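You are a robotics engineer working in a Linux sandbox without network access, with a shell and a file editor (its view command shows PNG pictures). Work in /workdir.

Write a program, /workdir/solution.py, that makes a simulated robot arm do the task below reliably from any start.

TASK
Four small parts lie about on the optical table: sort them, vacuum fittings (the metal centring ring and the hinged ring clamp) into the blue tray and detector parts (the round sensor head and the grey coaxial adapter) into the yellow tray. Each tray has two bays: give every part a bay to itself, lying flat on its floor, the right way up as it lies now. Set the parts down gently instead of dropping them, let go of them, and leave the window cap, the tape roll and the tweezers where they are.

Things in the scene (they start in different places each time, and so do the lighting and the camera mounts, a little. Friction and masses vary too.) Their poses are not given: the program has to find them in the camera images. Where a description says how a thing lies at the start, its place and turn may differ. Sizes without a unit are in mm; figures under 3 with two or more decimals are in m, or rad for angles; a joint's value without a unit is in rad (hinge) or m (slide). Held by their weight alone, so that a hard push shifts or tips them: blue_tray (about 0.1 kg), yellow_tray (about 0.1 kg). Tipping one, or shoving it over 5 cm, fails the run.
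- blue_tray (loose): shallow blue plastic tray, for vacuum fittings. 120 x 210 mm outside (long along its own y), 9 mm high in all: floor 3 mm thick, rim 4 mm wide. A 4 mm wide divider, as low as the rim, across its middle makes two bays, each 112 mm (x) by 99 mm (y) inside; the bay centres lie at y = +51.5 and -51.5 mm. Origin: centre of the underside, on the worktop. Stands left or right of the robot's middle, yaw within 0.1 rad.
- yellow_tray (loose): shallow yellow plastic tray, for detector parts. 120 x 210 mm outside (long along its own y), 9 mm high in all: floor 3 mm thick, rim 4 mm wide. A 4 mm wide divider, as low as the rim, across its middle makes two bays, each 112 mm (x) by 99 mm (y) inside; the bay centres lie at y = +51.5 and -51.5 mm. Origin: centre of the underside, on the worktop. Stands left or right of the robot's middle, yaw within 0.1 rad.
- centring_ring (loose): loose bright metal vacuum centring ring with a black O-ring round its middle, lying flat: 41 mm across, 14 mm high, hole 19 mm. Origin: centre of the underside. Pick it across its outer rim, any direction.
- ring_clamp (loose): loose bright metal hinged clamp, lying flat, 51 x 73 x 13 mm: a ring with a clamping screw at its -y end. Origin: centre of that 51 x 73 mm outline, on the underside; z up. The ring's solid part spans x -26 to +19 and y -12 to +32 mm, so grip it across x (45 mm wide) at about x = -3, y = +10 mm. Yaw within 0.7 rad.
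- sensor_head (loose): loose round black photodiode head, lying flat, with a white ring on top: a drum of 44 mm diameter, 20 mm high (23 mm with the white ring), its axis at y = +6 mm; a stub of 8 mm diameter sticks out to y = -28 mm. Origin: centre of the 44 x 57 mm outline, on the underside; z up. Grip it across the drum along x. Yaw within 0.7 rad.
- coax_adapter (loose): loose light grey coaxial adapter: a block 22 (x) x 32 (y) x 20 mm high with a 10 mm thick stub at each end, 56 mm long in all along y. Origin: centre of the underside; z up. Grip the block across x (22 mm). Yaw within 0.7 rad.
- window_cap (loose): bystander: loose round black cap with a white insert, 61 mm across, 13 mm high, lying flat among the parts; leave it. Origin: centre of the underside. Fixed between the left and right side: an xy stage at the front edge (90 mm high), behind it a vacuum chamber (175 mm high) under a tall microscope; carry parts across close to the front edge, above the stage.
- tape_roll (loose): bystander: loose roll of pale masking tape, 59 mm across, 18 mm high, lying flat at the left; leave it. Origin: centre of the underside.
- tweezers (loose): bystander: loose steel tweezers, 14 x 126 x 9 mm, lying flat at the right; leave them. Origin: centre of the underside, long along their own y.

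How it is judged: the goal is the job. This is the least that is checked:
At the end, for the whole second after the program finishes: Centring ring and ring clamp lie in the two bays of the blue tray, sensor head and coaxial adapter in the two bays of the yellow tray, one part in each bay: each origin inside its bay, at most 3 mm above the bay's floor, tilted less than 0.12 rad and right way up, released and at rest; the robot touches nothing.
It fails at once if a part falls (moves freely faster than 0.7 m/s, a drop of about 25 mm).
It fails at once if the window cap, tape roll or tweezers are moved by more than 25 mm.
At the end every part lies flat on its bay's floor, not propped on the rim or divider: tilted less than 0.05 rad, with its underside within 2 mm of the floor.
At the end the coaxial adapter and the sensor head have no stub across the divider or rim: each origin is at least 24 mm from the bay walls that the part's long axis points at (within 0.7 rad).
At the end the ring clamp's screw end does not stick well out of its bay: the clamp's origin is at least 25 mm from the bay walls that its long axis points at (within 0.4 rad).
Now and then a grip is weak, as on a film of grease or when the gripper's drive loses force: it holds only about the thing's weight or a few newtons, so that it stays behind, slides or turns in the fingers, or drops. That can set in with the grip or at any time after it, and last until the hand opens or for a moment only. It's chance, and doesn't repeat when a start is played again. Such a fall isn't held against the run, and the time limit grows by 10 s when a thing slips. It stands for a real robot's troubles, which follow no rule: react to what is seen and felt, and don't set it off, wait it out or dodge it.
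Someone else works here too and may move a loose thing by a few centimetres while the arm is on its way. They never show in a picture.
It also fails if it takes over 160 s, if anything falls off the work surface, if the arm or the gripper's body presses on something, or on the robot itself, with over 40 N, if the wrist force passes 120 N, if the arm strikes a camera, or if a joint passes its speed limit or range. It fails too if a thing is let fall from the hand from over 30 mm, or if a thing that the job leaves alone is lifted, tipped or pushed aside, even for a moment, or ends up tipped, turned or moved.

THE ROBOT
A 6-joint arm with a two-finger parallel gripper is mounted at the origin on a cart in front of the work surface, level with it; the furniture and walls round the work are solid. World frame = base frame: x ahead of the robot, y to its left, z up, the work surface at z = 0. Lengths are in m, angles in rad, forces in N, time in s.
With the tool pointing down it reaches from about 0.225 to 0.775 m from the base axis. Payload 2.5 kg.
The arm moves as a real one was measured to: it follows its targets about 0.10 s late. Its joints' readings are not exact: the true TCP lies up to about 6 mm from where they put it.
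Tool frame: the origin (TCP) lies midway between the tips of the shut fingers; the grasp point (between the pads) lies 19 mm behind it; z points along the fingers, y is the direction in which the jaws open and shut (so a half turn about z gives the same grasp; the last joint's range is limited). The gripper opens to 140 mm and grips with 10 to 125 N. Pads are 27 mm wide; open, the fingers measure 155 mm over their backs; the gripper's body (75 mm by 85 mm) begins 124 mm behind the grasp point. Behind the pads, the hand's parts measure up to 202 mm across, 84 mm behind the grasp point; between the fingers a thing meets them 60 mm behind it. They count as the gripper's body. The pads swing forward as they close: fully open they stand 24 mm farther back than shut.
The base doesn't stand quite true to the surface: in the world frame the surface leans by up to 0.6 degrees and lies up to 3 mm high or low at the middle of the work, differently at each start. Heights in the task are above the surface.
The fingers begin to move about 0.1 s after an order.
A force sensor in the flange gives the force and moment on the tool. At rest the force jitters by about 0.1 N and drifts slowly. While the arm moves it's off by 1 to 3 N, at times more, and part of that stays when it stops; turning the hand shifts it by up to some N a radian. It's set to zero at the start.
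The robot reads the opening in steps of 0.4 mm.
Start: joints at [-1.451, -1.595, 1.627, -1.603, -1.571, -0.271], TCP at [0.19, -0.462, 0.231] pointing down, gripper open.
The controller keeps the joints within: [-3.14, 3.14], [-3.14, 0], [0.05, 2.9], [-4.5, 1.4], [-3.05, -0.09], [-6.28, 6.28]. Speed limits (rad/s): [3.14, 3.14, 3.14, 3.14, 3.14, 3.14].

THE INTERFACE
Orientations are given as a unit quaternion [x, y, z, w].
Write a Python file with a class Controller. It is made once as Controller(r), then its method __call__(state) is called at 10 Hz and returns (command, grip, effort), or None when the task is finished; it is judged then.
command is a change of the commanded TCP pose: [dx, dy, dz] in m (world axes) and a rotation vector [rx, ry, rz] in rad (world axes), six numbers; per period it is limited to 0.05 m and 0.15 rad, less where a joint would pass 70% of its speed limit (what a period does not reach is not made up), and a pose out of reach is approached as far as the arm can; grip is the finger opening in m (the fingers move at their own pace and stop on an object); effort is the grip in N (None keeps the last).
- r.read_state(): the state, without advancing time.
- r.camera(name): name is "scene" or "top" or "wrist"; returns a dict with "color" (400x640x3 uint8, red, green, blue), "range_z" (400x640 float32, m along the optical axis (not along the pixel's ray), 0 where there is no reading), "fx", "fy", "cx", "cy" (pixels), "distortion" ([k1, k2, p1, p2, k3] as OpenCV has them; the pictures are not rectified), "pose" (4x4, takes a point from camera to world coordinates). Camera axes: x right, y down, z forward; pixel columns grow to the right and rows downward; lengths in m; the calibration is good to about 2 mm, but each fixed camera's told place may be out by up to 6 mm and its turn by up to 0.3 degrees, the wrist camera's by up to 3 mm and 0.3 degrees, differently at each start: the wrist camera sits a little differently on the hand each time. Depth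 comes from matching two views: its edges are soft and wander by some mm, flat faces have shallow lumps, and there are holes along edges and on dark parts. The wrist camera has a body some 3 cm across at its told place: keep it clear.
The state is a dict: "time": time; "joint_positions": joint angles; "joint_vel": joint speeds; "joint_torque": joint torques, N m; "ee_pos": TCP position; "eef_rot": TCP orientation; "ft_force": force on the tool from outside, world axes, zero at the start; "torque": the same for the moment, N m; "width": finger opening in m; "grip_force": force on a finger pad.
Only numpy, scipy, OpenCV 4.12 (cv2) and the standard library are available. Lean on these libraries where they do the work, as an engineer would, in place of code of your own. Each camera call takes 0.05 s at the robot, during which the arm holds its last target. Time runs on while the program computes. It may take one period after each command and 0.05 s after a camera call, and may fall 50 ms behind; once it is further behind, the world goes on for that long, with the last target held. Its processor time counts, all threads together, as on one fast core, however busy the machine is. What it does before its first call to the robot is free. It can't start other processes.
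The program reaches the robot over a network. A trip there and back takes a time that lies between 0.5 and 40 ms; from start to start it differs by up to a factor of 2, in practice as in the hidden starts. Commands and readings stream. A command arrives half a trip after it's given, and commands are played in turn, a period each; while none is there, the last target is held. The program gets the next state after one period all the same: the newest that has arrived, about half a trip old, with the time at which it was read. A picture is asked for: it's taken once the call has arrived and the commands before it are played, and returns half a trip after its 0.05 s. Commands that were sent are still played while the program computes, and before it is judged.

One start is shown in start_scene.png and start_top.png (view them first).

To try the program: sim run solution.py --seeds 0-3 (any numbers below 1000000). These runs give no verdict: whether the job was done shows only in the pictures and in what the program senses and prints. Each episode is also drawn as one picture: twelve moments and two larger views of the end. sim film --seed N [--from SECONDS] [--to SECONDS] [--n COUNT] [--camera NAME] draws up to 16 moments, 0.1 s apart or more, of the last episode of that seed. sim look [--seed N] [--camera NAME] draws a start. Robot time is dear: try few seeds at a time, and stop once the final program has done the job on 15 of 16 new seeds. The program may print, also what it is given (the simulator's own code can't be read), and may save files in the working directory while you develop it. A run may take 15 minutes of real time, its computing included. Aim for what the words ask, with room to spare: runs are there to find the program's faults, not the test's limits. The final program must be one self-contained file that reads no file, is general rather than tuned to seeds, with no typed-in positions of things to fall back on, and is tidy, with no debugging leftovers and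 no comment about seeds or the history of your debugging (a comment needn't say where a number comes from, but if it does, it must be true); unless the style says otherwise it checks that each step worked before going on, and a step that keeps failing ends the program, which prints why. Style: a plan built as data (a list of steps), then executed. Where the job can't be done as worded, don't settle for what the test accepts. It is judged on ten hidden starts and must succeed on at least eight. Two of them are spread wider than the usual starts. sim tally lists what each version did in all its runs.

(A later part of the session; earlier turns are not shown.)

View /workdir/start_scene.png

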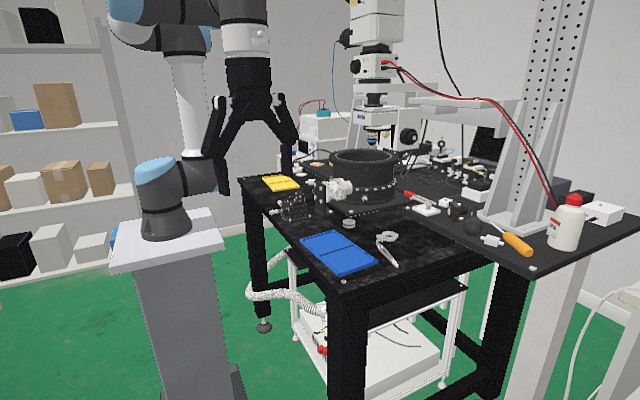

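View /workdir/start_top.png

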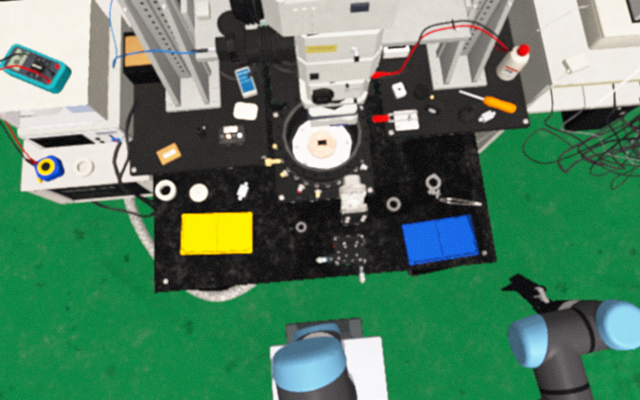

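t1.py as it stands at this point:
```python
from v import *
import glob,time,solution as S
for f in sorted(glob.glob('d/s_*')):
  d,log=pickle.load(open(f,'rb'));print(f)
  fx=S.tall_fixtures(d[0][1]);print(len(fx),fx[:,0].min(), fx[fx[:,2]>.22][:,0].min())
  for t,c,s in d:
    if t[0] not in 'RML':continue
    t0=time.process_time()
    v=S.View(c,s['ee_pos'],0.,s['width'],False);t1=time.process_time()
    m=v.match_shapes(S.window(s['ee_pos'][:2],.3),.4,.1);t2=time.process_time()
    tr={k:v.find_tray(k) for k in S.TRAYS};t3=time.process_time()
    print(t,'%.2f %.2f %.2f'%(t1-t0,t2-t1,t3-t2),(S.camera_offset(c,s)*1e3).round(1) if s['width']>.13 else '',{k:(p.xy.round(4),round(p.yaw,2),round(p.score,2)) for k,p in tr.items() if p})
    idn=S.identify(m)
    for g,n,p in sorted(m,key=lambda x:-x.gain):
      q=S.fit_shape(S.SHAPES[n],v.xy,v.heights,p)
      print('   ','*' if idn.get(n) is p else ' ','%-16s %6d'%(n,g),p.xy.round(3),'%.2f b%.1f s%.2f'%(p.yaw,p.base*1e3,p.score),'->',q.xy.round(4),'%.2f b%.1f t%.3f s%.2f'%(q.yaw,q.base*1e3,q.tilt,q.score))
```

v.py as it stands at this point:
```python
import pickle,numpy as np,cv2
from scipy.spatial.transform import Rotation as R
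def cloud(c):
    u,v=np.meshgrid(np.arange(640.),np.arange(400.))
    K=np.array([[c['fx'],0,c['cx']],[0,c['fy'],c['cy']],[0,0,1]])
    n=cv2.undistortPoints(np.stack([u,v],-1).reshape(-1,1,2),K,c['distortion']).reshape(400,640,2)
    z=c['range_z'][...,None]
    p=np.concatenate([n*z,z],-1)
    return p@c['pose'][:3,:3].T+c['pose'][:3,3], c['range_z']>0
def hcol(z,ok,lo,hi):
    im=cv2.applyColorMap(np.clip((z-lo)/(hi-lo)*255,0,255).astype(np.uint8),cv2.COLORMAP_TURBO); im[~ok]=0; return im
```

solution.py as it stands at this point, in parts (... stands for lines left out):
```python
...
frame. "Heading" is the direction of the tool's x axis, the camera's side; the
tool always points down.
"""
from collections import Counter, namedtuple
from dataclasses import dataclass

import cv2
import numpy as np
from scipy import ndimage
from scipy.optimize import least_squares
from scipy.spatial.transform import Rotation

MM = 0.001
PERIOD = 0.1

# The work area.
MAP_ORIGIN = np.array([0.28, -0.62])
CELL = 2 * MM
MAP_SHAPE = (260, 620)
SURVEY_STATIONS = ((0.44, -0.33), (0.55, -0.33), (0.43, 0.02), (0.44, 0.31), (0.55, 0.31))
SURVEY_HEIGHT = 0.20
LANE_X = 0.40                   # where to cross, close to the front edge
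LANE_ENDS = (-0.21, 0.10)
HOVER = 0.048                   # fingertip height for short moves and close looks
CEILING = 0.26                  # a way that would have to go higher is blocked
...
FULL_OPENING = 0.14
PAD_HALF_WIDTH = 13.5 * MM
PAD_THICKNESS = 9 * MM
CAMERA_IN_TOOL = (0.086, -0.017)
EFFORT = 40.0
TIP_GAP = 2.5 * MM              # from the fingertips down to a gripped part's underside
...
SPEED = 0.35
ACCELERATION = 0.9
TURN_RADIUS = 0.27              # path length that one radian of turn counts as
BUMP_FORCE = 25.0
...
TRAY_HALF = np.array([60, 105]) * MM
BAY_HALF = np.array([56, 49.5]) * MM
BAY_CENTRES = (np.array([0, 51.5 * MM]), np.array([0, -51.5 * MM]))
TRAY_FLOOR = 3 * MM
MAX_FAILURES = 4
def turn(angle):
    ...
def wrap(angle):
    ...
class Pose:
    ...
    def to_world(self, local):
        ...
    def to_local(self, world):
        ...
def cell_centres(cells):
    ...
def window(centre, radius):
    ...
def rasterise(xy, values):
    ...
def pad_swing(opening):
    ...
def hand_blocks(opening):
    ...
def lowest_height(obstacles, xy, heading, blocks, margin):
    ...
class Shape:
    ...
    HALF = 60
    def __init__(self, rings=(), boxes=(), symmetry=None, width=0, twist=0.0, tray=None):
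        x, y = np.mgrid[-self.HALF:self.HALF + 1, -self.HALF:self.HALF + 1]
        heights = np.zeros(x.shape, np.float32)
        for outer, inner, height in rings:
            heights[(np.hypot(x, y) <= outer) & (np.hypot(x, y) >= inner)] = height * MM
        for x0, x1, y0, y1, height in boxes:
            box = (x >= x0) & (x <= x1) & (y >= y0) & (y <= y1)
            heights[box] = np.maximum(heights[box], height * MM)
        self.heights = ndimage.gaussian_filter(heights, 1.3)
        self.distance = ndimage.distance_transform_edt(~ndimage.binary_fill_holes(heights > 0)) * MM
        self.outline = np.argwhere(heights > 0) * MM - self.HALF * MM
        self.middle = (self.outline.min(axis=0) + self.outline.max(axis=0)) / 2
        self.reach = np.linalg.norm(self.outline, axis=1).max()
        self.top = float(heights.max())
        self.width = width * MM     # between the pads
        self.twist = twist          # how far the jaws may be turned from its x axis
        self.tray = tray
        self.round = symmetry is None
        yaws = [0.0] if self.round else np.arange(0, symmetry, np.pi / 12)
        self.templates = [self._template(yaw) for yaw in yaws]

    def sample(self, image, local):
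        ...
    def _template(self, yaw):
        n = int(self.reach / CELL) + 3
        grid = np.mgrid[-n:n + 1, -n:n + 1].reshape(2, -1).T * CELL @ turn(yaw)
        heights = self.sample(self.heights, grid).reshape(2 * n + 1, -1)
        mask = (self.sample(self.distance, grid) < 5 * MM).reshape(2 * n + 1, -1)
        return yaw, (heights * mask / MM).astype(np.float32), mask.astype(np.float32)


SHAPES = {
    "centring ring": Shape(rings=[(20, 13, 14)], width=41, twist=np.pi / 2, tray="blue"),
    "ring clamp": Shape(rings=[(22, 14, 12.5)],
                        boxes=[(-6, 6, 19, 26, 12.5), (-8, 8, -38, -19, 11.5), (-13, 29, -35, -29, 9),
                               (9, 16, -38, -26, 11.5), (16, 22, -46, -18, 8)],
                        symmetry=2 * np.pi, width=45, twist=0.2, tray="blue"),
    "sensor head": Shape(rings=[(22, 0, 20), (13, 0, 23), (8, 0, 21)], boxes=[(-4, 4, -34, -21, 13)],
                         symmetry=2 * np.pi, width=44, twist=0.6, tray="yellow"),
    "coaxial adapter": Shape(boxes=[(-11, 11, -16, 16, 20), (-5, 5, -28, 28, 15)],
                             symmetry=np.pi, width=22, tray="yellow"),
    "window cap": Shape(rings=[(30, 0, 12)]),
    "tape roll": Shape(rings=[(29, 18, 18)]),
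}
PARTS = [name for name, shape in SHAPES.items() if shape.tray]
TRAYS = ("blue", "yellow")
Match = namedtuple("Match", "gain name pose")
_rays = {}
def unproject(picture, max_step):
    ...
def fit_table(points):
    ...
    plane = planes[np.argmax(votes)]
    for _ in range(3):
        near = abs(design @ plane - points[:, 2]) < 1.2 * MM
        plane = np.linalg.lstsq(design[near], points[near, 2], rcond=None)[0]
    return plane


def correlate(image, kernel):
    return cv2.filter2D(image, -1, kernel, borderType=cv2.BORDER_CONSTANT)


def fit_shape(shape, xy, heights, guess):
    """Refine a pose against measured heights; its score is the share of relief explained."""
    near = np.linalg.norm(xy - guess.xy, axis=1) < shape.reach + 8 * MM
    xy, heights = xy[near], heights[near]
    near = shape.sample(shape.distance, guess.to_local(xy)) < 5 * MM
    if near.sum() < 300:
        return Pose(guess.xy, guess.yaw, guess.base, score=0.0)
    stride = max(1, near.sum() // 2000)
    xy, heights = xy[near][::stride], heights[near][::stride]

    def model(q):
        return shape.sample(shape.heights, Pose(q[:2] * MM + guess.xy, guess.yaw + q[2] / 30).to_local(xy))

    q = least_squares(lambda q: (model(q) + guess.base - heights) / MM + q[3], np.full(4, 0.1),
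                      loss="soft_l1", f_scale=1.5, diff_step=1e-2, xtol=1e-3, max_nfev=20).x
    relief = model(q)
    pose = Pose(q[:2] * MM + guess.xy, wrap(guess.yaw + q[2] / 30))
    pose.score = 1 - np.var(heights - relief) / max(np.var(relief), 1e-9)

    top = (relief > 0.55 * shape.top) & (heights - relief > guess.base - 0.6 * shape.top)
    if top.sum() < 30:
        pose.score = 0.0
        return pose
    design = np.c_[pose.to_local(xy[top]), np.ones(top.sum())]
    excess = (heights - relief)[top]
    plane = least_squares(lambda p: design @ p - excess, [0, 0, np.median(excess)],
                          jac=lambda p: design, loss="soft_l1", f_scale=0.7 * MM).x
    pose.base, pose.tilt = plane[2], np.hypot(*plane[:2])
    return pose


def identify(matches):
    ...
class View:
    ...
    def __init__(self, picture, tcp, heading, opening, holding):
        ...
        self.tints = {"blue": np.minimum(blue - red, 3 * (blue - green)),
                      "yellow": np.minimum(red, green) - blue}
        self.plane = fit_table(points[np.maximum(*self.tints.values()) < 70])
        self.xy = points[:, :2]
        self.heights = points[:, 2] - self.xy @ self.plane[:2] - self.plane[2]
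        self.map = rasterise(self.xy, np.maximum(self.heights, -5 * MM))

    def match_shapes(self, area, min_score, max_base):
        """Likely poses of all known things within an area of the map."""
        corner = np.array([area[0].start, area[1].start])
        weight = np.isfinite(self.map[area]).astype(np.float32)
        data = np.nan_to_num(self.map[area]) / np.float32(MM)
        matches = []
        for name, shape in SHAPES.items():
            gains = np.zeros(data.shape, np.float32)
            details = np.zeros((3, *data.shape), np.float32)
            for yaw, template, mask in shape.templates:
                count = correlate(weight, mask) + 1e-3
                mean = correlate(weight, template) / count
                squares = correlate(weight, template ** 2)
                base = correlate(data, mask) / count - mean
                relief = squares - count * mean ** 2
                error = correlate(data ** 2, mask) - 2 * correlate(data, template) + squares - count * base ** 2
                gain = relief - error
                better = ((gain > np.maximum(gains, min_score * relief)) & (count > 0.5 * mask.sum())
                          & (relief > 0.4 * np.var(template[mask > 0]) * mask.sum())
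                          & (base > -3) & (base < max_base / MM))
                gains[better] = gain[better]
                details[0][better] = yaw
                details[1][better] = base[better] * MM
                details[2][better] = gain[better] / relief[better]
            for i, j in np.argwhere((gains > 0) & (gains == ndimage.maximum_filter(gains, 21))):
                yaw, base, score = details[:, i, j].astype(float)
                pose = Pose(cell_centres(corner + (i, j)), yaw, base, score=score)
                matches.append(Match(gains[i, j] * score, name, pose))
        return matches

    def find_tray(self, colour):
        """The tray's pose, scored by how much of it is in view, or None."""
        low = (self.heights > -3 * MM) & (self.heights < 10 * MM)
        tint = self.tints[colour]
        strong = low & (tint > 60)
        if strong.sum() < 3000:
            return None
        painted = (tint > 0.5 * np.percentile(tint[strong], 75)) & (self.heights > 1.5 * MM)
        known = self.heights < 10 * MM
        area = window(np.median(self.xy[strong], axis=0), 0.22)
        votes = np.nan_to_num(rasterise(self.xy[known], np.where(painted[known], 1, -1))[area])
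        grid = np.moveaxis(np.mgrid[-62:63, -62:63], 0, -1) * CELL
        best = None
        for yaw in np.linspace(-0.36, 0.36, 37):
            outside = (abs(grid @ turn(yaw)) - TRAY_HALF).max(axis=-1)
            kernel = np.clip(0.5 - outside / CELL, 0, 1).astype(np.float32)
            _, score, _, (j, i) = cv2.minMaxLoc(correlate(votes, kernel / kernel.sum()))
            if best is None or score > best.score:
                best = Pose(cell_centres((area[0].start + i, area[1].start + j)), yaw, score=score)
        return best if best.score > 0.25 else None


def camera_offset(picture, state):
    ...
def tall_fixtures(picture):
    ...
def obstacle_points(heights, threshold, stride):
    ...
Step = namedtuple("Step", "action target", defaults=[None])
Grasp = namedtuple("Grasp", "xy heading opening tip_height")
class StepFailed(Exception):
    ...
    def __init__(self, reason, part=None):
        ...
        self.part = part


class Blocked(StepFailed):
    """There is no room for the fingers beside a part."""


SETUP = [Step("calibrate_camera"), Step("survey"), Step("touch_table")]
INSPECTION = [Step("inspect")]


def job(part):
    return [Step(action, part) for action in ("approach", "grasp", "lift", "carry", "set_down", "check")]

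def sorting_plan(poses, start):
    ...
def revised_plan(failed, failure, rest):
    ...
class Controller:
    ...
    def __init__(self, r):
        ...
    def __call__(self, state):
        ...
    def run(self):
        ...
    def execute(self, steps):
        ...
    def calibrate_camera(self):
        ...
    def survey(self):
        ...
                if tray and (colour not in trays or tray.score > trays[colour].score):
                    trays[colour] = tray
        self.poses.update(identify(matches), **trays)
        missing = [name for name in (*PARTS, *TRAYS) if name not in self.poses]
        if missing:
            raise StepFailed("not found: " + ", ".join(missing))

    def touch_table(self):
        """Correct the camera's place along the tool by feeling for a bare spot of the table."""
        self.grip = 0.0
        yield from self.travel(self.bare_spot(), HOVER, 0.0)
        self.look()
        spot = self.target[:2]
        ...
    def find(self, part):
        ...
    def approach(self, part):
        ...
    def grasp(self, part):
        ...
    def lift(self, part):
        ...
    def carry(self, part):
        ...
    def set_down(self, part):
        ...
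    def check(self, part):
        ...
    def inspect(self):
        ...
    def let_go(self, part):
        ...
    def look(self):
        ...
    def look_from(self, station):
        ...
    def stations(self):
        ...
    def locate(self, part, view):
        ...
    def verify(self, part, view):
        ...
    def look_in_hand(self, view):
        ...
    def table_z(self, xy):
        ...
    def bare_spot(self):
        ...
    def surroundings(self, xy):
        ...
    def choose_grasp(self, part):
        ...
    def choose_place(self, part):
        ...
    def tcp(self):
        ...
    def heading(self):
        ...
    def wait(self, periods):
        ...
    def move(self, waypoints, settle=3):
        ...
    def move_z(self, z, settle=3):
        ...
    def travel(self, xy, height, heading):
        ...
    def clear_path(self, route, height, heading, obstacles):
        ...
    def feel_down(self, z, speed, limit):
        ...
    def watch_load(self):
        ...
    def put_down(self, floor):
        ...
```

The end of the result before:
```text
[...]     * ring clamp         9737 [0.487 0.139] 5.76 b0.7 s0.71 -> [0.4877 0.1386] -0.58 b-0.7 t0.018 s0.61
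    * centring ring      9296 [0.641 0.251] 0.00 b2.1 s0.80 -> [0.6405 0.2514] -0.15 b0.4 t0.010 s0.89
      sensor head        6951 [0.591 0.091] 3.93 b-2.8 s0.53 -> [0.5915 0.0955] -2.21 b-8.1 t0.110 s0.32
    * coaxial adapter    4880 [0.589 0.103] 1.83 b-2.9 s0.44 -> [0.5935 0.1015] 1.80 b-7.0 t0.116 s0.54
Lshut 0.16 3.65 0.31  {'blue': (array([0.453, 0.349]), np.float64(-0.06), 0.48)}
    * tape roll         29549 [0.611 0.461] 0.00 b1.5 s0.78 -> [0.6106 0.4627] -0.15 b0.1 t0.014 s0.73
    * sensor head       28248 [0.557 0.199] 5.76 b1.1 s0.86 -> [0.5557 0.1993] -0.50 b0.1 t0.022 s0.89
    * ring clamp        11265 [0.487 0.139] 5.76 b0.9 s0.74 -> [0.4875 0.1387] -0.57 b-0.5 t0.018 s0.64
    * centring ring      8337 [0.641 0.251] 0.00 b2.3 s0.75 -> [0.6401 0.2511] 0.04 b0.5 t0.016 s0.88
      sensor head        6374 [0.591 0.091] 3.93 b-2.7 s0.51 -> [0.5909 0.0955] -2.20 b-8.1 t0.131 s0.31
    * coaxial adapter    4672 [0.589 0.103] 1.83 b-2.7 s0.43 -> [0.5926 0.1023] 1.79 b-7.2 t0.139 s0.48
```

```bash
cd /workdir; cat > ed.py <<'E'
import re
s=open('solution.py').read()
def rep(a,b):
    global s
    assert s.count(a)==1,(s.count(a),a)
    s=s.replace(a,b)
def between(a,b,new):
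    global s
    i=s.index(a);j=s.index(b,i);s=s[:i]+new+s[j:]
def save(): open('solution.py','w').write(s)
E
cat > e1.py <<'E'
from ed import *
rep("MM = 0.001\n","cv2.setNumThreads(1)\n\nMM = 0.001\n")
between("        yaws = [0.0] if self.round","SHAPES = {",'''        # Depth edges wander, so near one any height between these two is as expected.
        self.lower = ndimage.minimum_filter(self.heights, 5)
        self.upper = ndimage.maximum_filter(self.heights, 5)
        # Map patches, in mm, for each of a set of turns.
        self.yaws = np.zeros(1) if self.round else np.arange(0, symmetry - 1e-6, np.pi / 12)
        n = int(self.reach / CELL) + 3
        self.patch_size = 2 * n + 1
        grids = [np.mgrid[-n:n + 1, -n:n + 1].reshape(2, -1).T * CELL @ turn(yaw) for yaw in self.yaws]
        self.masks = np.float32([self.sample(self.distance, grid) < 5 * MM for grid in grids]).T
        self.templates = np.float32([self.sample(self.heights, grid) / MM for grid in grids]).T * self.masks

    def sample(self, image, local):
        return ndimage.map_coordinates(image, (local / MM + self.HALF).T, order=1, mode="nearest")


''')
between("def correlate(","def fit_shape",'''def disc(diameter):
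    size = int(diameter / CELL) | 1
    return cv2.getStructuringElement(cv2.MORPH_ELLIPSE, (size, size))


''')
between("    relief = model(q)","    design = np.c_[pose.to_local",'''    pose = Pose(q[:2] * MM + guess.xy, wrap(guess.yaw + q[2] / 30), guess.base)
    relief, lower, upper = (shape.sample(image, pose.to_local(xy))
                            for image in (shape.heights, shape.lower, shape.upper))
    above = heights - guess.base - q[3] * MM
    pose.score = 1 - np.mean((above - np.clip(above, lower, upper)) ** 2) / max(np.var(relief), 1e-9)

    top = (relief > 0.8 * shape.top) & (relief > 0.93 * upper) & (above > 0.3 * shape.top)
    if top.sum() < 30:
        pose.score = 0.0
        return pose
''')
between("    def match_shapes","    def find_tray",'''    def candidates(self, area, max_base):
        """Cells of an area that lie well inside something standing up from its surroundings."""
        heights = np.nan_to_num(self.map[area], nan=-1)
        ground = cv2.dilate(cv2.erode(np.where(heights > -3 * MM, heights, np.float32(1)), disc(0.07)), disc(0.07))
        raised = (heights > ground + 7 * MM) & (heights > 9.5 * MM) & (heights < max_base + 0.045)
        solid = cv2.morphologyEx(raised.view(np.uint8), cv2.MORPH_CLOSE, disc(0.046))
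        return np.argwhere(cv2.erode(solid, disc(0.014))) + (area[0].start, area[1].start)

    def match_shapes(self, area, min_score, max_base):
        """Likely poses of all known things within an area of the map."""
        cells = self.candidates(area, max_base)
        matches = []
        for name, shape in SHAPES.items():
            size, templates, masks = shape.patch_size, shape.templates, shape.masks
            padded = np.pad(self.map / np.float32(MM), size // 2, constant_values=np.nan)
            patches = sliding_window_view(padded, (size, size))[tuple(cells.T)].reshape(-1, size * size)
            known = np.isfinite(patches)
            data, known = np.where(known, patches, np.float32(0)), known.astype(np.float32)
            # Least squares over the known cells, for each place and turn, with the base height free.
            count, total, squares = known @ masks + 1e-3, known @ templates, known @ templates ** 2
            base = (data @ masks - total) / count
            overlap = data @ templates
            error = data ** 2 @ masks - 2 * overlap + squares - count * base ** 2
            score = 1 - error / np.maximum(squares - total ** 2 / count, 1)
            gain = 2 * (overlap - base * total) - squares
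            gain[(score < min_score) | (total < 0.45 * templates.sum(axis=0)) | (count < 0.45 * masks.sum(axis=0))
                 | (base < -2) | (base > max_base / MM)] = 0
            while gain.max(initial=0) > 0:
                i, k = best = np.unravel_index(np.argmax(gain), gain.shape)
                pose = Pose(cell_centres(cells[i]), shape.yaws[k], float(base[best]) * MM, score=float(score[best]))
                matches.append(Match(gain[best] * score[best], name, pose))
                gain[np.linalg.norm(cells - cells[i], axis=1) * CELL < 0.025] = 0
        return matches

''')
between("        best = None\n        for yaw in np.linspace(-0.36","        return best if best.score",'''
        def best_place(yaw):
            x, y = cv2.split(abs(cv2.transform(grid, turn(yaw).T)) - TRAY_HALF)
            kernel = np.clip(0.5 - np.maximum(x, y) / CELL, 0, 1)
            scores = cv2.filter2D(votes, -1, kernel / kernel.sum(), borderType=cv2.BORDER_CONSTANT)
            _, score, _, (j, i) = cv2.minMaxLoc(scores)
            return Pose(cell_centres((area[0].start + i, area[1].start + j)), yaw, score=score)

        best = max(map(best_place, np.linspace(-0.4, 0.4, 9)), key=lambda pose: pose.score)
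        best = max(map(best_place, best.yaw + np.linspace(-0.06, 0.06, 7)), key=lambda pose: pose.score)
''')
rep("np.moveaxis(np.mgrid[-62:63, -62:63], 0, -1) * CELL","np.dstack(np.mgrid[-62:63, -62:63]) * CELL")
rep("axis=0), 0.22)","axis=0), 0.19)")
rep("import numpy as np\n","import numpy as np\nfrom numpy.lib.stride_tricks import sliding_window_view\n")
save()
E
python3 e1.py; OPENBLAS_NUM_THREADS=1 python3 t1.py | cut -c1-130; python3 -c "
from v import *
import glob,solution as S
d,log=pickle.load(open(sorted(glob.glob('d/s_*'))[2],'rb'))
o=[]
for t,c,s in d:
  if t in('L','Llow'):
    v=S.View(c,s['ee_pos'],0.,s['width'],False);m=v.map[S.window(np.array([.54,.25]),.16)][::-1,::-1];o.append(cv2.resize(hcol(np.nan_to_num(m),np.isfinite(m),-.002,.025),None,fx=4,fy=4,interpolation=0))
cv2.imwrite('m.png',np.hstack(o))"
```

View /workdir/m.png

```text
d/s_2158007.pkl
450 0.571 0.641
R 0.15 0.46 0.11 [-0.7  2.4] {'blue': (array([ 0.409, -0.367]), np.float64(0.12), 1.0)}
    * coaxial adapter   59730 [ 0.543 -0.403] 2.36 b0.3 s0.80 -> [ 0.5427 -0.4055] 2.43 b-0.3 t0.028 s1.00
    * centring ring     22775 [ 0.549 -0.305] 0.00 b0.8 s0.86 -> [ 0.5492 -0.3052] 0.01 b-0.6 t0.011 s1.00
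R 0.08 0.25 0.11 [-0.6  2.5] {'blue': (array([ 0.409, -0.371]), np.float64(0.1), 1.0)}
    * coaxial adapter   60038 [ 0.543 -0.407] 2.36 b0.7 s0.85 -> [ 0.5413 -0.4073] 2.44 b-0.3 t0.020 s1.00
    * sensor head       50106 [ 0.557 -0.107] 3.14 b95.9 s0.44 -> [ 0.5556 -0.107 ] 3.12 b92.6 t0.160 s-21.88
      coaxial adapter   22989 [ 0.563 -0.111] 0.00 b99.4 s0.41 -> [ 0.5608 -0.1074] 0.08 b96.1 t0.054 s-23.39
    * centring ring     19443 [ 0.549 -0.307] 0.00 b0.8 s0.81 -> [ 0.549  -0.3081] -0.05 b-0.9 t0.022 s1.00
Rlow 0.09 0.08 0.13  {'blue': (array([ 0.411, -0.375]), np.float64(0.1), 0.37)}
    * coaxial adapter   60871 [ 0.543 -0.409] 2.36 b0.6 s0.82 -> [ 0.5416 -0.4088] 2.44 b-0.2 t0.025 s1.00
    * centring ring     21284 [ 0.549 -0.309] 0.00 b1.6 s0.80 -> [ 0.5484 -0.309 ] 0.22 b-0.2 t0.009 s1.00
M 0.08 0.26 0.12 [-0.5  2.5] {'yellow': (array([0.425, 0.239]), np.float64(0.0), 1.0)}
    * sensor head       79591 [0.533 0.295] 0.52 b-0.3 s0.57 -> [0.5375 0.2954] 0.93 b0.1 t0.013 s0.99
    * window cap        65872 [0.493 0.065] 0.00 b0.7 s0.78 -> [0.4933 0.0641] 0.02 b-0.6 t0.003 s0.99
L 0.09 0.14 0.13 [-0.4  2.5] {'yellow': (array([0.427, 0.237]), np.float64(0.0), 1.0)}
    * sensor head      116510 [0.541 0.295] 4.71 b0.4 s0.78 -> [0.5413 0.2928] -1.65 b-0.1 t0.011 s0.98
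    * window cap        59271 [0.497 0.063] 0.00 b0.7 s0.71 -> [0.4964 0.0621] 0.10 b-0.7 t0.006 s0.98
    * ring clamp        28638 [0.495 0.435] 1.05 b0.2 s0.75 -> [0.4942 0.4355] 1.00 b-1.2 t0.027 s0.99
L 0.08 0.36 0.13 [-0.5  2.6] {'yellow': (array([0.427, 0.235]), np.float64(0.0), 0.96)}
    * sensor head      123727 [0.541 0.291] 1.57 b0.3 s0.81 -> [0.5403 0.291 ] 1.58 b-0.1 t0.010 s0.96
    * tape roll         85501 [0.589 0.439] 0.00 b1.2 s0.83 -> [0.5895 0.4399] -0.01 b-0.3 t0.007 s1.00
    * window cap        55528 [0.497 0.061] 0.00 b0.5 s0.68 -> [0.4965 0.0598] -0.13 b-0.9 t0.003 s0.98
    * ring clamp        27912 [0.495 0.433] 1.05 b0.1 s0.75 -> [0.4946 0.4339] 0.97 b-1.6 t0.018 s0.97
Llow 0.08 0.14 0.13  {'yellow': (array([0.429, 0.233]), np.float64(0.0), 0.57)}
    * sensor head      119027 [0.543 0.291] 3.14 b0.4 s0.76 -> [0.5413 0.2904] -3.14 b-0.0 t0.007 s0.97
    * tape roll         74339 [0.591 0.439] 0.00 b2.4 s0.73 -> [0.5902 0.4392] -0.03 b0.1 t0.004 s1.00
    * ring clamp        24348 [0.495 0.433] 1.05 b0.7 s0.66 -> [0.495  0.4339] 0.96 b-0.9 t0.015 s0.96
Lshut 0.09 0.14 0.13  {'yellow': (array([0.429, 0.231]), np.float64(0.0), 0.27)}
    * sensor head      115681 [0.543 0.291] 3.14 b0.1 s0.76 -> [0.5411 0.2907] -2.47 b-0.0 t0.011 s1.00
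    * tape roll         74596 [0.591 0.439] 0.00 b2.5 s0.73 -> [0.5901 0.439 ] -0.09 b0.1 t0.002 s0.99
    * ring clamp        25606 [0.495 0.433] 1.05 b0.7 s0.68 -> [0.4952 0.4342] 0.94 b-1.0 t0.012 s0.97
d/s_2158012.pkl
445 0.571 0.631
R 0.10 0.47 0.12 [-1.8  0.4] {'blue': (array([ 0.433, -0.399]), np.float64(0.04), 0.99)}
    * sensor head      119181 [ 0.553 -0.357] 0.26 b0.9 s0.81 -> [ 0.5524 -0.3581] 0.19 b-0.2 t0.013 s0.98
    * coaxial adapter   68592 [ 0.563 -0.279] 2.62 b0.3 s0.89 -> [ 0.564  -0.2783] 2.66 b-0.2 t0.003 s1.00
R 0.09 0.27 0.12 [-1.8  0.6] {'blue': (array([ 0.433, -0.401]), np.float64(0.04), 0.96)}
    * sensor head      123946 [ 0.553 -0.361] 1.57 b0.0 s0.81 -> [ 0.5526 -0.3611] 1.58 b-0.4 t0.012 s0.96
    * coaxial adapter   60989 [ 0.565 -0.281] 2.62 b-0.4 s0.81 -> [ 0.5638 -0.2805] 2.78 b-0.3 t0.033 s0.99
      sensor head       53062 [ 0.559 -0.113] 3.14 b95.0 s0.46 -> [ 0.5565 -0.1107] 3.10 b91.7 t0.117 s-20.78
      coaxial adapter   23531 [ 0.563 -0.115] 0.00 b98.6 s0.42 -> [ 0.5612 -0.1115] 0.06 b95.1 t0.090 s-24.75
Rlow 0.07 0.06 0.09  {'blue': (array([ 0.433, -0.401]), np.float64(0.02), 0.49)}
    * sensor head      128284 [ 0.553 -0.361] 2.88 b0.4 s0.82 -> [ 0.5523 -0.362 ] 2.89 b0.0 t0.020 s0.97
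    * coaxial adapter   65547 [ 0.565 -0.281] 2.62 b0.4 s0.85 -> [ 0.5632 -0.2811] 2.69 b-0.1 t0.040 s1.00
M 0.06 0.15 0.08 [-1.8  0.5] {'yellow': (array([0.429, 0.321]), np.float64(-0.04), 0.96)}
    * ring clamp        28386 [0.515 0.167] 5.76 b-0.0 s0.75 -> [0.5148 0.1667] -0.60 b-1.4 t0.020 s0.97
L 0.06 0.04 0.10 [-2.   0.6] {'yellow': (array([0.433, 0.321]), np.float64(-0.04), 0.99)}
    * ring clamp        30270 [0.517 0.165] 5.76 b0.0 s0.79 -> [0.5176 0.1647] -0.60 b-1.4 t0.023 s0.98
L 0.08 0.21 0.12 [-1.8  0.5] {'yellow': (array([0.433, 0.319]), np.float64(-0.04), 1.0)}
    * tape roll         76866 [0.603 0.457] 0.00 b1.3 s0.78 -> [0.6038 0.4582] -0.08 b-0.4 t0.006 s1.00
    * window cap        69510 [0.587 0.233] 0.00 b0.4 s0.81 -> [0.5877 0.2316] 0.04 b-0.7 t0.008 s0.99
    * ring clamp        27453 [0.517 0.163] 5.76 b-0.1 s0.74 -> [0.5177 0.163 ] -0.58 b-1.6 t0.020 s0.97
    * centring ring     21831 [0.609 0.349] 0.00 b1.0 s0.86 -> [0.6082 0.3489] -0.07 b-0.6 t0.010 s1.00
Llow 0.06 0.15 0.09  {'yellow': (array([0.433, 0.317]), np.float64(-0.06), 0.58)}
    * tape roll         85273 [0.605 0.457] 0.00 b1.8 s0.82 -> [0.6043 0.4577] 0.00 b-0.2 t0.001 s1.00
    * window cap        64197 [0.589 0.231] 0.00 b0.8 s0.77 -> [0.5881 0.2311] -0.00 b-0.7 t0.001 s0.99
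    * ring clamp        29147 [0.519 0.163] 5.76 b0.6 s0.74 -> [0.5185 0.1621] -0.60 b-0.9 t0.014 s0.97
    * centring ring     23654 [0.609 0.347] 0.00 b1.7 s0.87 -> [0.6087 0.3475] -0.03 b-0.1 t0.004 s1.00
Lshut 0.06 0.16 0.11  {'yellow': (array([0.435, 0.321]), np.float64(-0.04), 0.3)}
    * tape roll         85529 [0.605 0.457] 0.00 b1.8 s0.82 -> [0.6044 0.4577] -0.00 b-0.1 t0.003 s1.00
    * window cap        66947 [0.589 0.231] 0.00 b0.7 s0.79 -> [0.5881 0.2311] -0.06 b-0.7 t0.004 s0.99
    * ring clamp        29012 [0.519 0.163] 5.76 b0.3 s0.74 -> [0.5185 0.162 ] -0.60 b-1.1 t0.017 s0.97
    * centring ring     24083 [0.609 0.347] 0.00 b1.6 s0.87 -> [0.609  0.3475] -0.24 b-0.0 t0.007 s1.00
d/s_2158059.pkl
439 0.571 0.641
R 0.08 0.31 0.12 [-2.3  0.1] {'yellow': (array([ 0.415, -0.317]), np.float64(-0.04), 1.0)}
    * window cap        36018 [ 0.569 -0.363] 0.00 b-0.7 s0.45 -> [ 0.5745 -0.3627] -0.02 b-0.8 t0.005 s0.99
R 0.08 0.50 0.12 [-2.2  0.2] {'yellow': (array([ 0.415, -0.319]), np.float64(-0.04), 1.0)}
    * window cap        68652 [ 0.575 -0.365] 0.00 b0.6 s0.81 -> [ 0.5756 -0.3654] -0.03 b-0.6 t0.010 s0.99
    * coaxial adapter   65669 [ 0.631 -0.247] 1.31 b-0.2 s0.88 -> [ 0.63   -0.2455] 1.26 b-0.3 t0.072 s1.00
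    * sensor head       49266 [ 0.561 -0.109] 5.50 b95.7 s0.44 -> [ 0.5576 -0.1079] -0.82 b92.5 t0.111 s-19.95
      coaxial adapter   26609 [ 0.563 -0.113] 0.00 b99.8 s0.48 -> [ 0.5624 -0.1102] -0.00 b95.7 t0.026 s-23.65
Rlow 0.09 0.14 0.13  {'yellow': (array([ 0.417, -0.315]), np.float64(-0.04), 0.41)}
    * coaxial adapter   58473 [ 0.631 -0.249] 1.31 b1.0 s0.78 -> [ 0.6298 -0.2471] 1.33 b-0.1 t0.021 s1.00
    * window cap        56596 [ 0.577 -0.365] 0.00 b0.7 s0.68 -> [ 0.5755 -0.3656] -0.02 b-0.7 t0.006 s0.99
M 0.08 0.21 0.13 [-2.1  0.2] {'blue': (array([0.447, 0.349]), np.float64(-0.06), 0.82)}
    * ring clamp        31873 [0.483 0.145] 5.76 b-0.1 s0.82 -> [0.4837 0.1454] -0.58 b-1.3 t0.012 s0.98
L 0.08 0.07 0.13 [-2.3  0.4] {'blue': (array([0.451, 0.349]), np.float64(-0.06), 1.0)}
    * sensor head      111036 [0.555 0.203] 4.97 b0.5 s0.73 -> [0.5558 0.2012] -0.88 b-0.1 t0.010 s0.99
    * ring clamp        30750 [0.487 0.141] 5.76 b0.1 s0.79 -> [0.4863 0.1408] -0.55 b-1.2 t0.023 s0.99
L 0.08 0.22 0.12 [-2.   0.3] {'blue': (array([0.451, 0.345]), np.float64(-0.06), 0.92)}
    * sensor head      114207 [0.557 0.201] 3.93 b0.4 s0.75 -> [0.5554 0.2004] -1.87 b-0.0 t0.023 s0.99
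    * tape roll         62372 [0.611 0.461] 0.00 b1.2 s0.65 -> [0.6099 0.4632] 0.17 b-0.2 t0.012 s0.99
    * ring clamp        22086 [0.489 0.139] 5.76 b-0.4 s0.71 -> [0.4876 0.1386] -0.59 b-1.7 t0.006 s0.98
    * centring ring     21536 [0.639 0.253] 0.00 b1.4 s0.84 -> [0.6397 0.2522] -0.15 b-0.5 t0.008 s1.00
Llow 0.08 0.14 0.12  {'blue': (array([0.453, 0.347]), np.float64(-0.06), 0.61)}
    * sensor head      120952 [0.557 0.199] 2.36 b0.8 s0.78 -> [0.5555 0.1992] 2.31 b0.0 t0.028 s0.96
    * tape roll         80356 [0.611 0.461] 0.00 b1.6 s0.77 -> [0.6107 0.4627] 0.07 b0.0 t0.002 s0.99
    * ring clamp        23450 [0.489 0.139] 5.76 b0.5 s0.67 -> [0.4877 0.1386] -0.58 b-1.0 t0.019 s0.94
    * centring ring     20936 [0.641 0.251] 0.00 b2.1 s0.80 -> [0.6405 0.2514] -0.16 b0.0 t0.010 s1.00
Lshut 0.08 0.13 0.12  {'blue': (array([0.453, 0.349]), np.float64(-0.06), 0.48)}
    * sensor head      120675 [0.557 0.199] 3.93 b0.6 s0.78 -> [0.5558 0.1992] -1.69 b-0.0 t0.016 s0.99
    * tape roll         83015 [0.611 0.461] 0.00 b1.5 s0.78 -> [0.6106 0.4627] -0.15 b-0.1 t0.003 s1.00
    * ring clamp        27986 [0.487 0.139] 5.76 b0.9 s0.74 -> [0.4875 0.1387] -0.57 b-0.9 t0.011 s0.96
    * centring ring     18975 [0.639 0.251] 0.00 b2.3 s0.74 -> [0.6401 0.2511] 0.02 b0.1 t0.013 s1.00
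```

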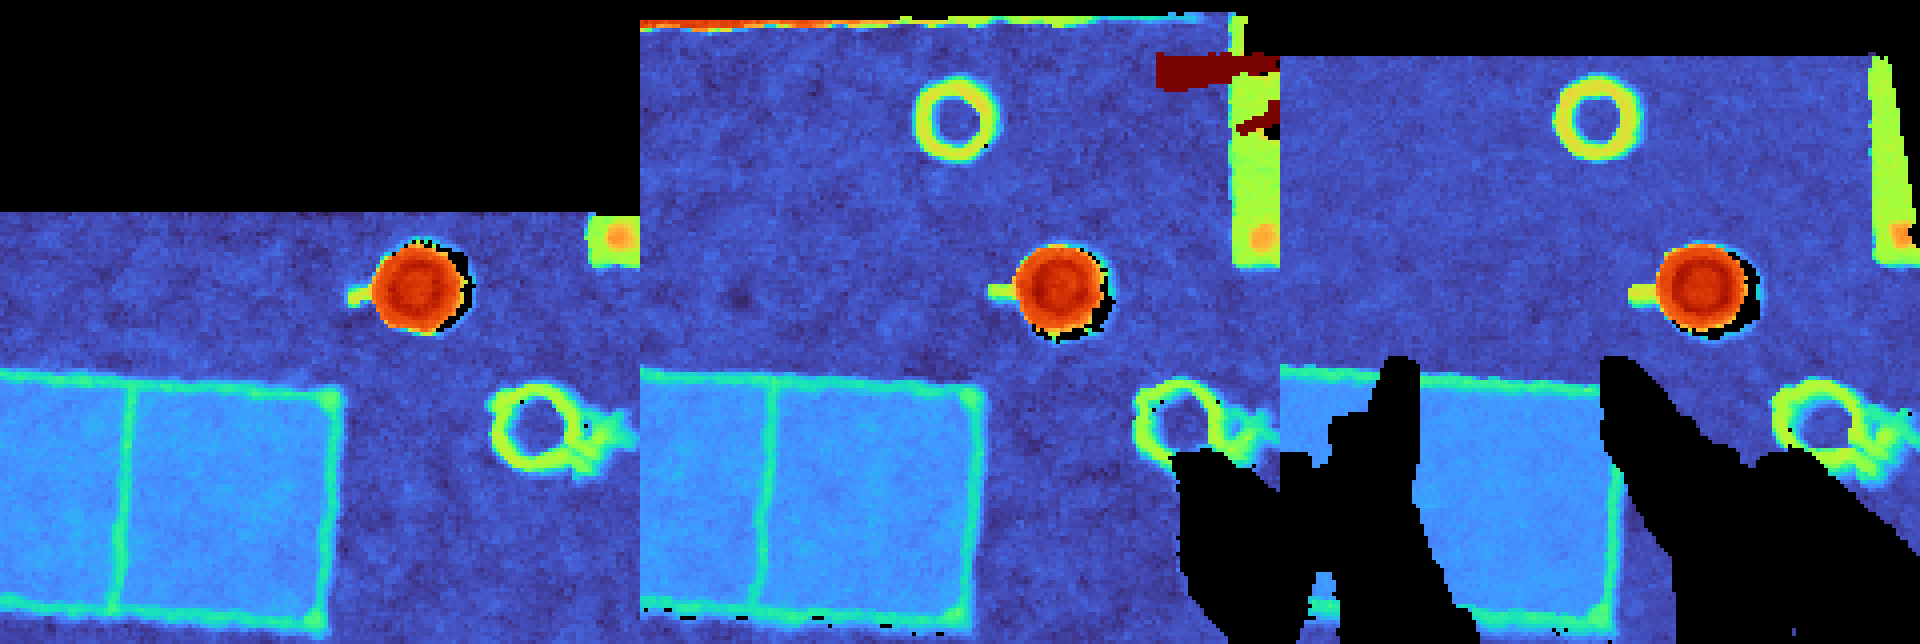

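```bash
cd /workdir; cat > e2.py <<'E'
from ed import *
between("            score = 1 - error / np.maximum(squares","        return matches",'''            relief = np.maximum(squares - total ** 2 / count, 1)
            score, gain = 1 - error / relief, relief - error
            gain[(score < min_score) | (total < 0.45 * templates.sum(axis=0)) | (count < 0.45 * masks.sum(axis=0))
                 | (base < -2) | (base > max_base / MM)] = 0
            while gain.max(initial=0) > 0:
                i, _ = best = np.unravel_index(np.argmax(gain), gain.shape)
                # The turns cover different cells, so compare them by what each explains on one base.
                yaw = shape.yaws[np.argmax(2 * (overlap[i] - base[best] * total[i]) - squares[i])]
                pose = Pose(cell_centres(cells[i]), yaw, float(base[best]) * MM, score=float(score[best]))
                matches.append(Match(gain[best] * score[best], name, pose))
                gain[np.linalg.norm(cells - cells[i], axis=1) * CELL < 0.025] = 0
''')
save()
E
python3 e2.py; OPENBLAS_NUM_THREADS=1 python3 t1.py | grep -E "pkl|sensor|clamp"| cut -c1-130
cat > devtail.py <<'E'

import pickle,os,time as _t
_C=Controller
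def _f(p): return '(%.4f %.4f) y%.2f b%.1f t%.3f s%.2f'%(*p.xy,p.yaw,p.base*1e3,p.tilt,p.score)
class Controller(_C):
    def __init__(s,r):
        s.log=[];s.pics=[];s.id='%d_%d'%(_t.time()%1e5,os.getpid());cam=r.camera
        class W:
            def camera(w,n):
                c=cam(n);s.pics.append((n,c,s.state,s.mount.copy(),s.held,s.cur));return c
        s.cur=None
        super().__init__(W())
        for a in 'calibrate_camera survey touch_table find approach grasp lift carry set_down check inspect let_go'.split():
            def mk(a,f):
                def g(*x):
                    s.cur=(a,*x)
                    yield from f(*x)
                    e=''
                    if a in('touch_table',):e=(s.mount*1e3).round(1)
                    if a=='survey':e='\n'+'\n'.join('   '+k+_f(p) for k,p in s.poses.items())
                    if a in('approach',):e=_f(s.poses[x[0]])+' h%.2f o%.0f tip%.1f'%(s.chosen.heading,s.chosen.opening*1e3,s.chosen.tip_height*1e3)
                    if a in('check','find'):e=_f(s.poses[x[0]])+' in tray %s'%(s.poses[SHAPES[x[0]].tray].to_local(s.poses[x[0]].xy)*1e3).round(1)
                    if a=='grasp':e='w%.1f f%.1f'%(s.state['width']*1e3,s.state['grip_force'])
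                    if a in('lift','carry'):e=_f(s.in_hand)+' askew %s'%s.askew+s.fit
                    print('%.1f'%s.state['time'],a,*x,e)
                return g
            setattr(s,a,mk(a,getattr(s,a)))
    def look_in_hand(s,v):
        global fit_shape
        o=fit_shape
        def w(*a):
            p=o(*a);s.fit=' fit b%.1f t%.3f s%.2f'%(p.base*1e3,p.tilt,p.score);return p
        fit_shape=w
        try: super().look_in_hand(v)
        finally: fit_shape=o
        if s.askew: print('   askew',s.fit)
    def __call__(s,st):
        s.log.append(dict(st,cur=s.cur,grip=s.grip,target=s.target,held=s.held))
        try: o=super().__call__(st)
        except Exception:
            import traceback;traceback.print_exc();print(traceback.format_exc());o=None
        if o is None or st['time']>157:
            pickle.dump((s.pics,s.log),open('/workdir/d/r_%s.pkl'%s.id,'wb'));print('saved',s.id);return None
        return o
E
cat solution.py devtail.py > dev.py; time sim run dev.py --seeds 1
```

```text
d/s_2158007.pkl
    * sensor head       10453 [ 0.555 -0.107] 4.97 b96.5 s0.49 -> [ 0.556  -0.1065] -1.30 b92.6 t0.144 s-22.48
    * sensor head       28287 [0.537 0.295] 6.02 b1.2 s0.88 -> [0.5375 0.2958] -0.31 b0.1 t0.019 s1.00
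    * sensor head       38082 [0.541 0.293] 6.02 b1.2 s0.92 -> [0.5407 0.2931] -0.34 b-0.1 t0.016 s1.00
    * ring clamp        11714 [0.495 0.435] 1.05 b0.2 s0.75 -> [0.4942 0.4355] 1.00 b-1.2 t0.027 s0.99
    * sensor head       32904 [0.539 0.291] 6.02 b1.5 s0.88 -> [0.5407 0.2911] -0.37 b-0.1 t0.011 s1.00
    * ring clamp        11180 [0.495 0.433] 1.05 b0.1 s0.75 -> [0.4946 0.4339] 0.97 b-1.6 t0.018 s0.97
    * sensor head       32204 [0.541 0.291] 6.02 b1.4 s0.90 -> [0.5413 0.2908] -0.36 b-0.0 t0.009 s1.00
    * ring clamp         8724 [0.495 0.433] 1.05 b0.7 s0.66 -> [0.495  0.4339] 0.96 b-0.9 t0.015 s0.96
    * sensor head       29763 [0.543 0.291] 0.00 b0.9 s0.86 -> [0.5412 0.2909] -0.06 b-0.0 t0.011 s-9.93
    * ring clamp         9361 [0.495 0.433] 1.05 b0.7 s0.68 -> [0.4952 0.4342] 0.94 b-1.0 t0.012 s0.97
d/s_2158012.pkl
    * sensor head       38845 [ 0.553 -0.359] 5.76 b1.5 s0.91 -> [ 0.5525 -0.3583] -0.46 b-0.2 t0.014 s1.00
    * sensor head       33500 [ 0.553 -0.361] 5.76 b0.6 s0.92 -> [ 0.5531 -0.361 ] -0.51 b-0.4 t0.014 s1.00
      sensor head       11686 [ 0.557 -0.113] 4.45 b95.8 s0.50 -> [ 0.5553 -0.1095] -1.61 b91.6 t0.164 s-18.75
    * sensor head       30785 [ 0.553 -0.361] 5.76 b0.7 s0.88 -> [ 0.5523 -0.3615] -0.51 b0.0 t0.017 s1.00
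    * ring clamp        11623 [0.515 0.167] 5.76 b-0.0 s0.75 -> [0.5148 0.1667] -0.60 b-1.4 t0.020 s0.97
    * ring clamp        12950 [0.517 0.165] 5.76 b0.0 s0.79 -> [0.5176 0.1647] -0.60 b-1.4 t0.023 s0.98
    * ring clamp        10438 [0.517 0.163] 5.76 b-0.1 s0.74 -> [0.5177 0.163 ] -0.58 b-1.6 t0.020 s0.97
    * ring clamp        10946 [0.519 0.163] 5.76 b0.6 s0.74 -> [0.5185 0.1621] -0.60 b-0.9 t0.014 s0.97
    * ring clamp        10945 [0.519 0.163] 5.76 b0.3 s0.74 -> [0.5185 0.162 ] -0.60 b-1.1 t0.017 s0.97
d/s_2158059.pkl
    * sensor head       10565 [ 0.555 -0.107] 0.52 b96.5 s0.50 -> [ 0.5564 -0.1083] 0.40 b92.3 t0.152 s-19.43
    * ring clamp        14041 [0.483 0.145] 5.76 b-0.1 s0.82 -> [0.4837 0.1454] -0.58 b-1.3 t0.012 s0.98
    * sensor head       29209 [0.555 0.201] 3.14 b1.0 s0.84 -> [0.5557 0.201 ] -3.03 b-0.1 t0.013 s1.00
    * ring clamp        13071 [0.487 0.141] 5.76 b0.1 s0.79 -> [0.4863 0.1408] -0.55 b-1.2 t0.023 s0.99
    * sensor head       29891 [0.555 0.201] 3.14 b1.0 s0.86 -> [0.5554 0.2001] -3.06 b-0.0 t0.027 s1.00
    * ring clamp         9051 [0.489 0.139] 5.76 b-0.4 s0.71 -> [0.4876 0.1386] -0.59 b-1.7 t0.006 s0.98
    * sensor head       27036 [0.557 0.201] 3.40 b1.0 s0.82 -> [0.5559 0.1992] -3.02 b0.0 t0.023 s1.00
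    * ring clamp         9737 [0.487 0.139] 5.76 b0.7 s0.71 -> [0.4877 0.1386] -0.58 b-1.0 t0.020 s0.94
    * sensor head       28248 [0.557 0.199] 3.40 b1.1 s0.86 -> [0.5558 0.199 ] -3.04 b-0.0 t0.018 s1.00
    * ring clamp        11265 [0.487 0.139] 5.76 b0.9 s0.74 -> [0.4875 0.1387] -0.57 b-0.9 t0.011 s0.96
seed 1: stopped at 95.84 s: the program stopped with an error, or used up its computing time (95.84 s, 0.95 s of it while the program computed)
  peaks (forces smoothed over 0.04 s; joint_speed as a share of its limit): {'wrist_N': 23.08, 'joint_speed': 0.4}
  printed:
    Traceback (most recent call last):
      File "/workdir/dev.py", line 935, in __call__
        pickle.dump((s.pics,s.log),open('/workdir/d/r_%s.pkl'%s.id,'wb'));print('saved',s.id);return None
        ~~~~~~~~~~~^^^^^^^^^^^^^^^^^^^^^^^^^^^^^^^^^^^^^^^^^^^^^^^^^^^^^^
    OSError: [Errno 27] File too large
    0.1 calibrate_camera 
    7.9 survey 
       sensor head(0.5390 0.2910) y6.02 b0.8 t0.000 s0.90
       tape roll(0.5890 0.4350) y0.00 b1.4 t0.000 s0.81
       coaxial adapter(0.5410 -0.4110) y2.36 b0.5 t0.000 s0.90
       window cap(0.4910 0.0610) y0.00 b0.6 t0.000 s0.83
       ring clamp(0.4930 0.4310) y1.05 b0.1 t0.000 s0.72
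       centring ring(0.5490 -0.3090) y0.00 b1.0 t0.000 s0.84
       blue(0.4090 -0.3710) y0.10 b0.0 t0.000 s1.00
       yellow(0.4230 0.2350) y0.00 b0.0 t0.000 s0.99
    12.0 touch_table [-0.5  2.5  0.9]
    12.0 s: approach sensor head: there is no room for the fingers
    13.9 approach ring clamp (0.4977 0.4312) y0.95 b-0.9 t0.015 s0.97 h-0.62 o63 tip3.6
    16.5 grasp ring clamp w40.4 f39.7
    17.1 lift ring clamp (-0.0000 -0.0003) y1.58 b-6.0 t0.000 s1.00 askew False fit b-0.1 t0.024 s0.96
    20.3 carry ring clamp (0.0003 0.0001) y1.58 b-6.0 t0.000 s1.00 askew False fit b-0.0 t0.027 s0.98
    22.8 set_down ring clamp 
    23.6 check ring clamp (0.3963 -0.3239) y1.67 b2.1 t0.012 s0.97 in tray [-8.7 50.5]
    23.6 s: approach coaxial adapter: there is no room for the fingers
    25.3 approach centring ring (0.5485 -0.3129) y-0.22 b0.0 t0.018 s0.99 h1.04 o59 tip6.9
    28.0 s: grasp centring ring: the fingers shut to 36 mm
    28.9 let_go centring ring 
    30.5 find centring ring (0.5490 -0.3090) y0.00 b0.9 t0.000 s0.81 in tray [144.7  47. ]
    31.9 approach centring ring (0.5485 -0.3127) y0.30 b0.1 t0.015 s1.00 h0.31 o59 tip5.9
    34.5 s: grasp centring ring: the fingers shut to 36 mm
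    35.4 let_go centring ring 
    36.6 find centring ring (0.5490 -0.3110) y0.00 b0.7 t0.000 s0.89 in tray [144.4  45. ]
    37.9 approach centring ring (0.5485 -0.3120) y0.03 b0.1 t0.013 s1.00 h0.00 o59 tip6.6
    40.4 s: grasp centring ring: the fingers shut to 36 mm
    41.3 let_go centring ring 
    42.4 find centring ring (0.5490 -0.3110) y0.00 b1.0 t0.000 s0.81 in tray [144.4  45. ]
    44.9 approach centring ring (0.5483 -0.3124) y0.04 b0.1 t0.014 s1.00 h0.63 o59 tip5.0
    47.5 grasp centring ring w36.7 f38.8
    48.1 lift centring ring (0.0005 0.0001) y-0.59 b-6.2 t0.000 s1.00 askew False fit b-0.2 t0.019 s1.00
    50.1 carry centring ring (0.0007 0.0002) y-0.59 b-6.2 t0.000 s1.00 askew False fit b-0.2 t0.017 s1.00
    52.5 set_down centring ring 
    53.3 check centring ring (0.4147 -0.4200) y-0.17 b3.0 t0.002 s1.00 in tray [ -0.4 -51.3]
    56.3 find sensor head (0.5390 0.2890) y6.02 b1.1 t0.000 s0.85 in tray [116.  54.]
    60.9 approach sensor head (0.5410 0.2874) y-0.30 b0.0 t0.008 s1.00 h1.87 o62 tip4.0
    63.5 grasp sensor head w41.2 f40.0
    64.1 lift sensor head (0.0003 0.0001) y-2.21 b-5.4 t0.000 s1.00 askew False fit b-0.4 t0.019 s1.00
    65.9 carry sensor head (0.0002 0.0003) y-2.24 b-5.4 t0.000 s1.00 askew False fit b-0.3 t0.025 s1.00
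    68.5 set_down sensor head 
    69.3 check sensor head (0.4323 0.2846) y-1.47 b3.0 t0.015 s1.00 in tray [ 5.3 51.6]
    72.2 find coaxial adapter (0.5410 -0.4090) y2.36 b0.3 t0.000 s0.90 in tray [ 114. -642.]
    73.7 approach coaxial adapter (0.5401 -0.4115) y2.43 b-0.1 t0.028 s1.00 h0.86 o40 tip3.7
    76.4 grasp coaxial adapter w19.7 f42.1
       askew  fit b-5.1 t0.026 s0.98
    77.0 s: lift coaxial adapter: it has slipped in the fingers
    79.9 let_go coaxial adapter 
    81.3 find coaxial adapter (0.5410 -0.4090) y2.36 b0.2 t0.000 s0.88 in tray [ 114. -642.]
    82.8 approach coaxial adapter (0.5399 -0.4121) y2.41 b-0.1 t0.029 s1.00 h0.84 o40 tip5.2
    85.4 grasp coaxial adapter w19.7 f41.9
    86.0 lift coaxial adapter (0.0002 -0.0003) y1.57 b-5.5 t0.000 s1.00 askew False fit b-0.2 t0.015 s1.00
    88.9 carry coaxial adapter (0.0002 0.0001) y1.55 b-5.5 t0.000 s1.00 askew False fit b0.0 t0.005 s1.00
    91.5 set_down coaxial adapter 
    92.3 check coaxial adapter (0.4259 0.1836) y1.59 b2.9 t0.027 s1.00 in tray [  0.9 -51.4]
    95.7 inspect 
    All four parts lie in their bays.
seed 1 drawn, picture: /workdir/pics/film_6_1.png
1 run

real	4m51.578s
user	0m0.059s
sys	0m0.019s
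```

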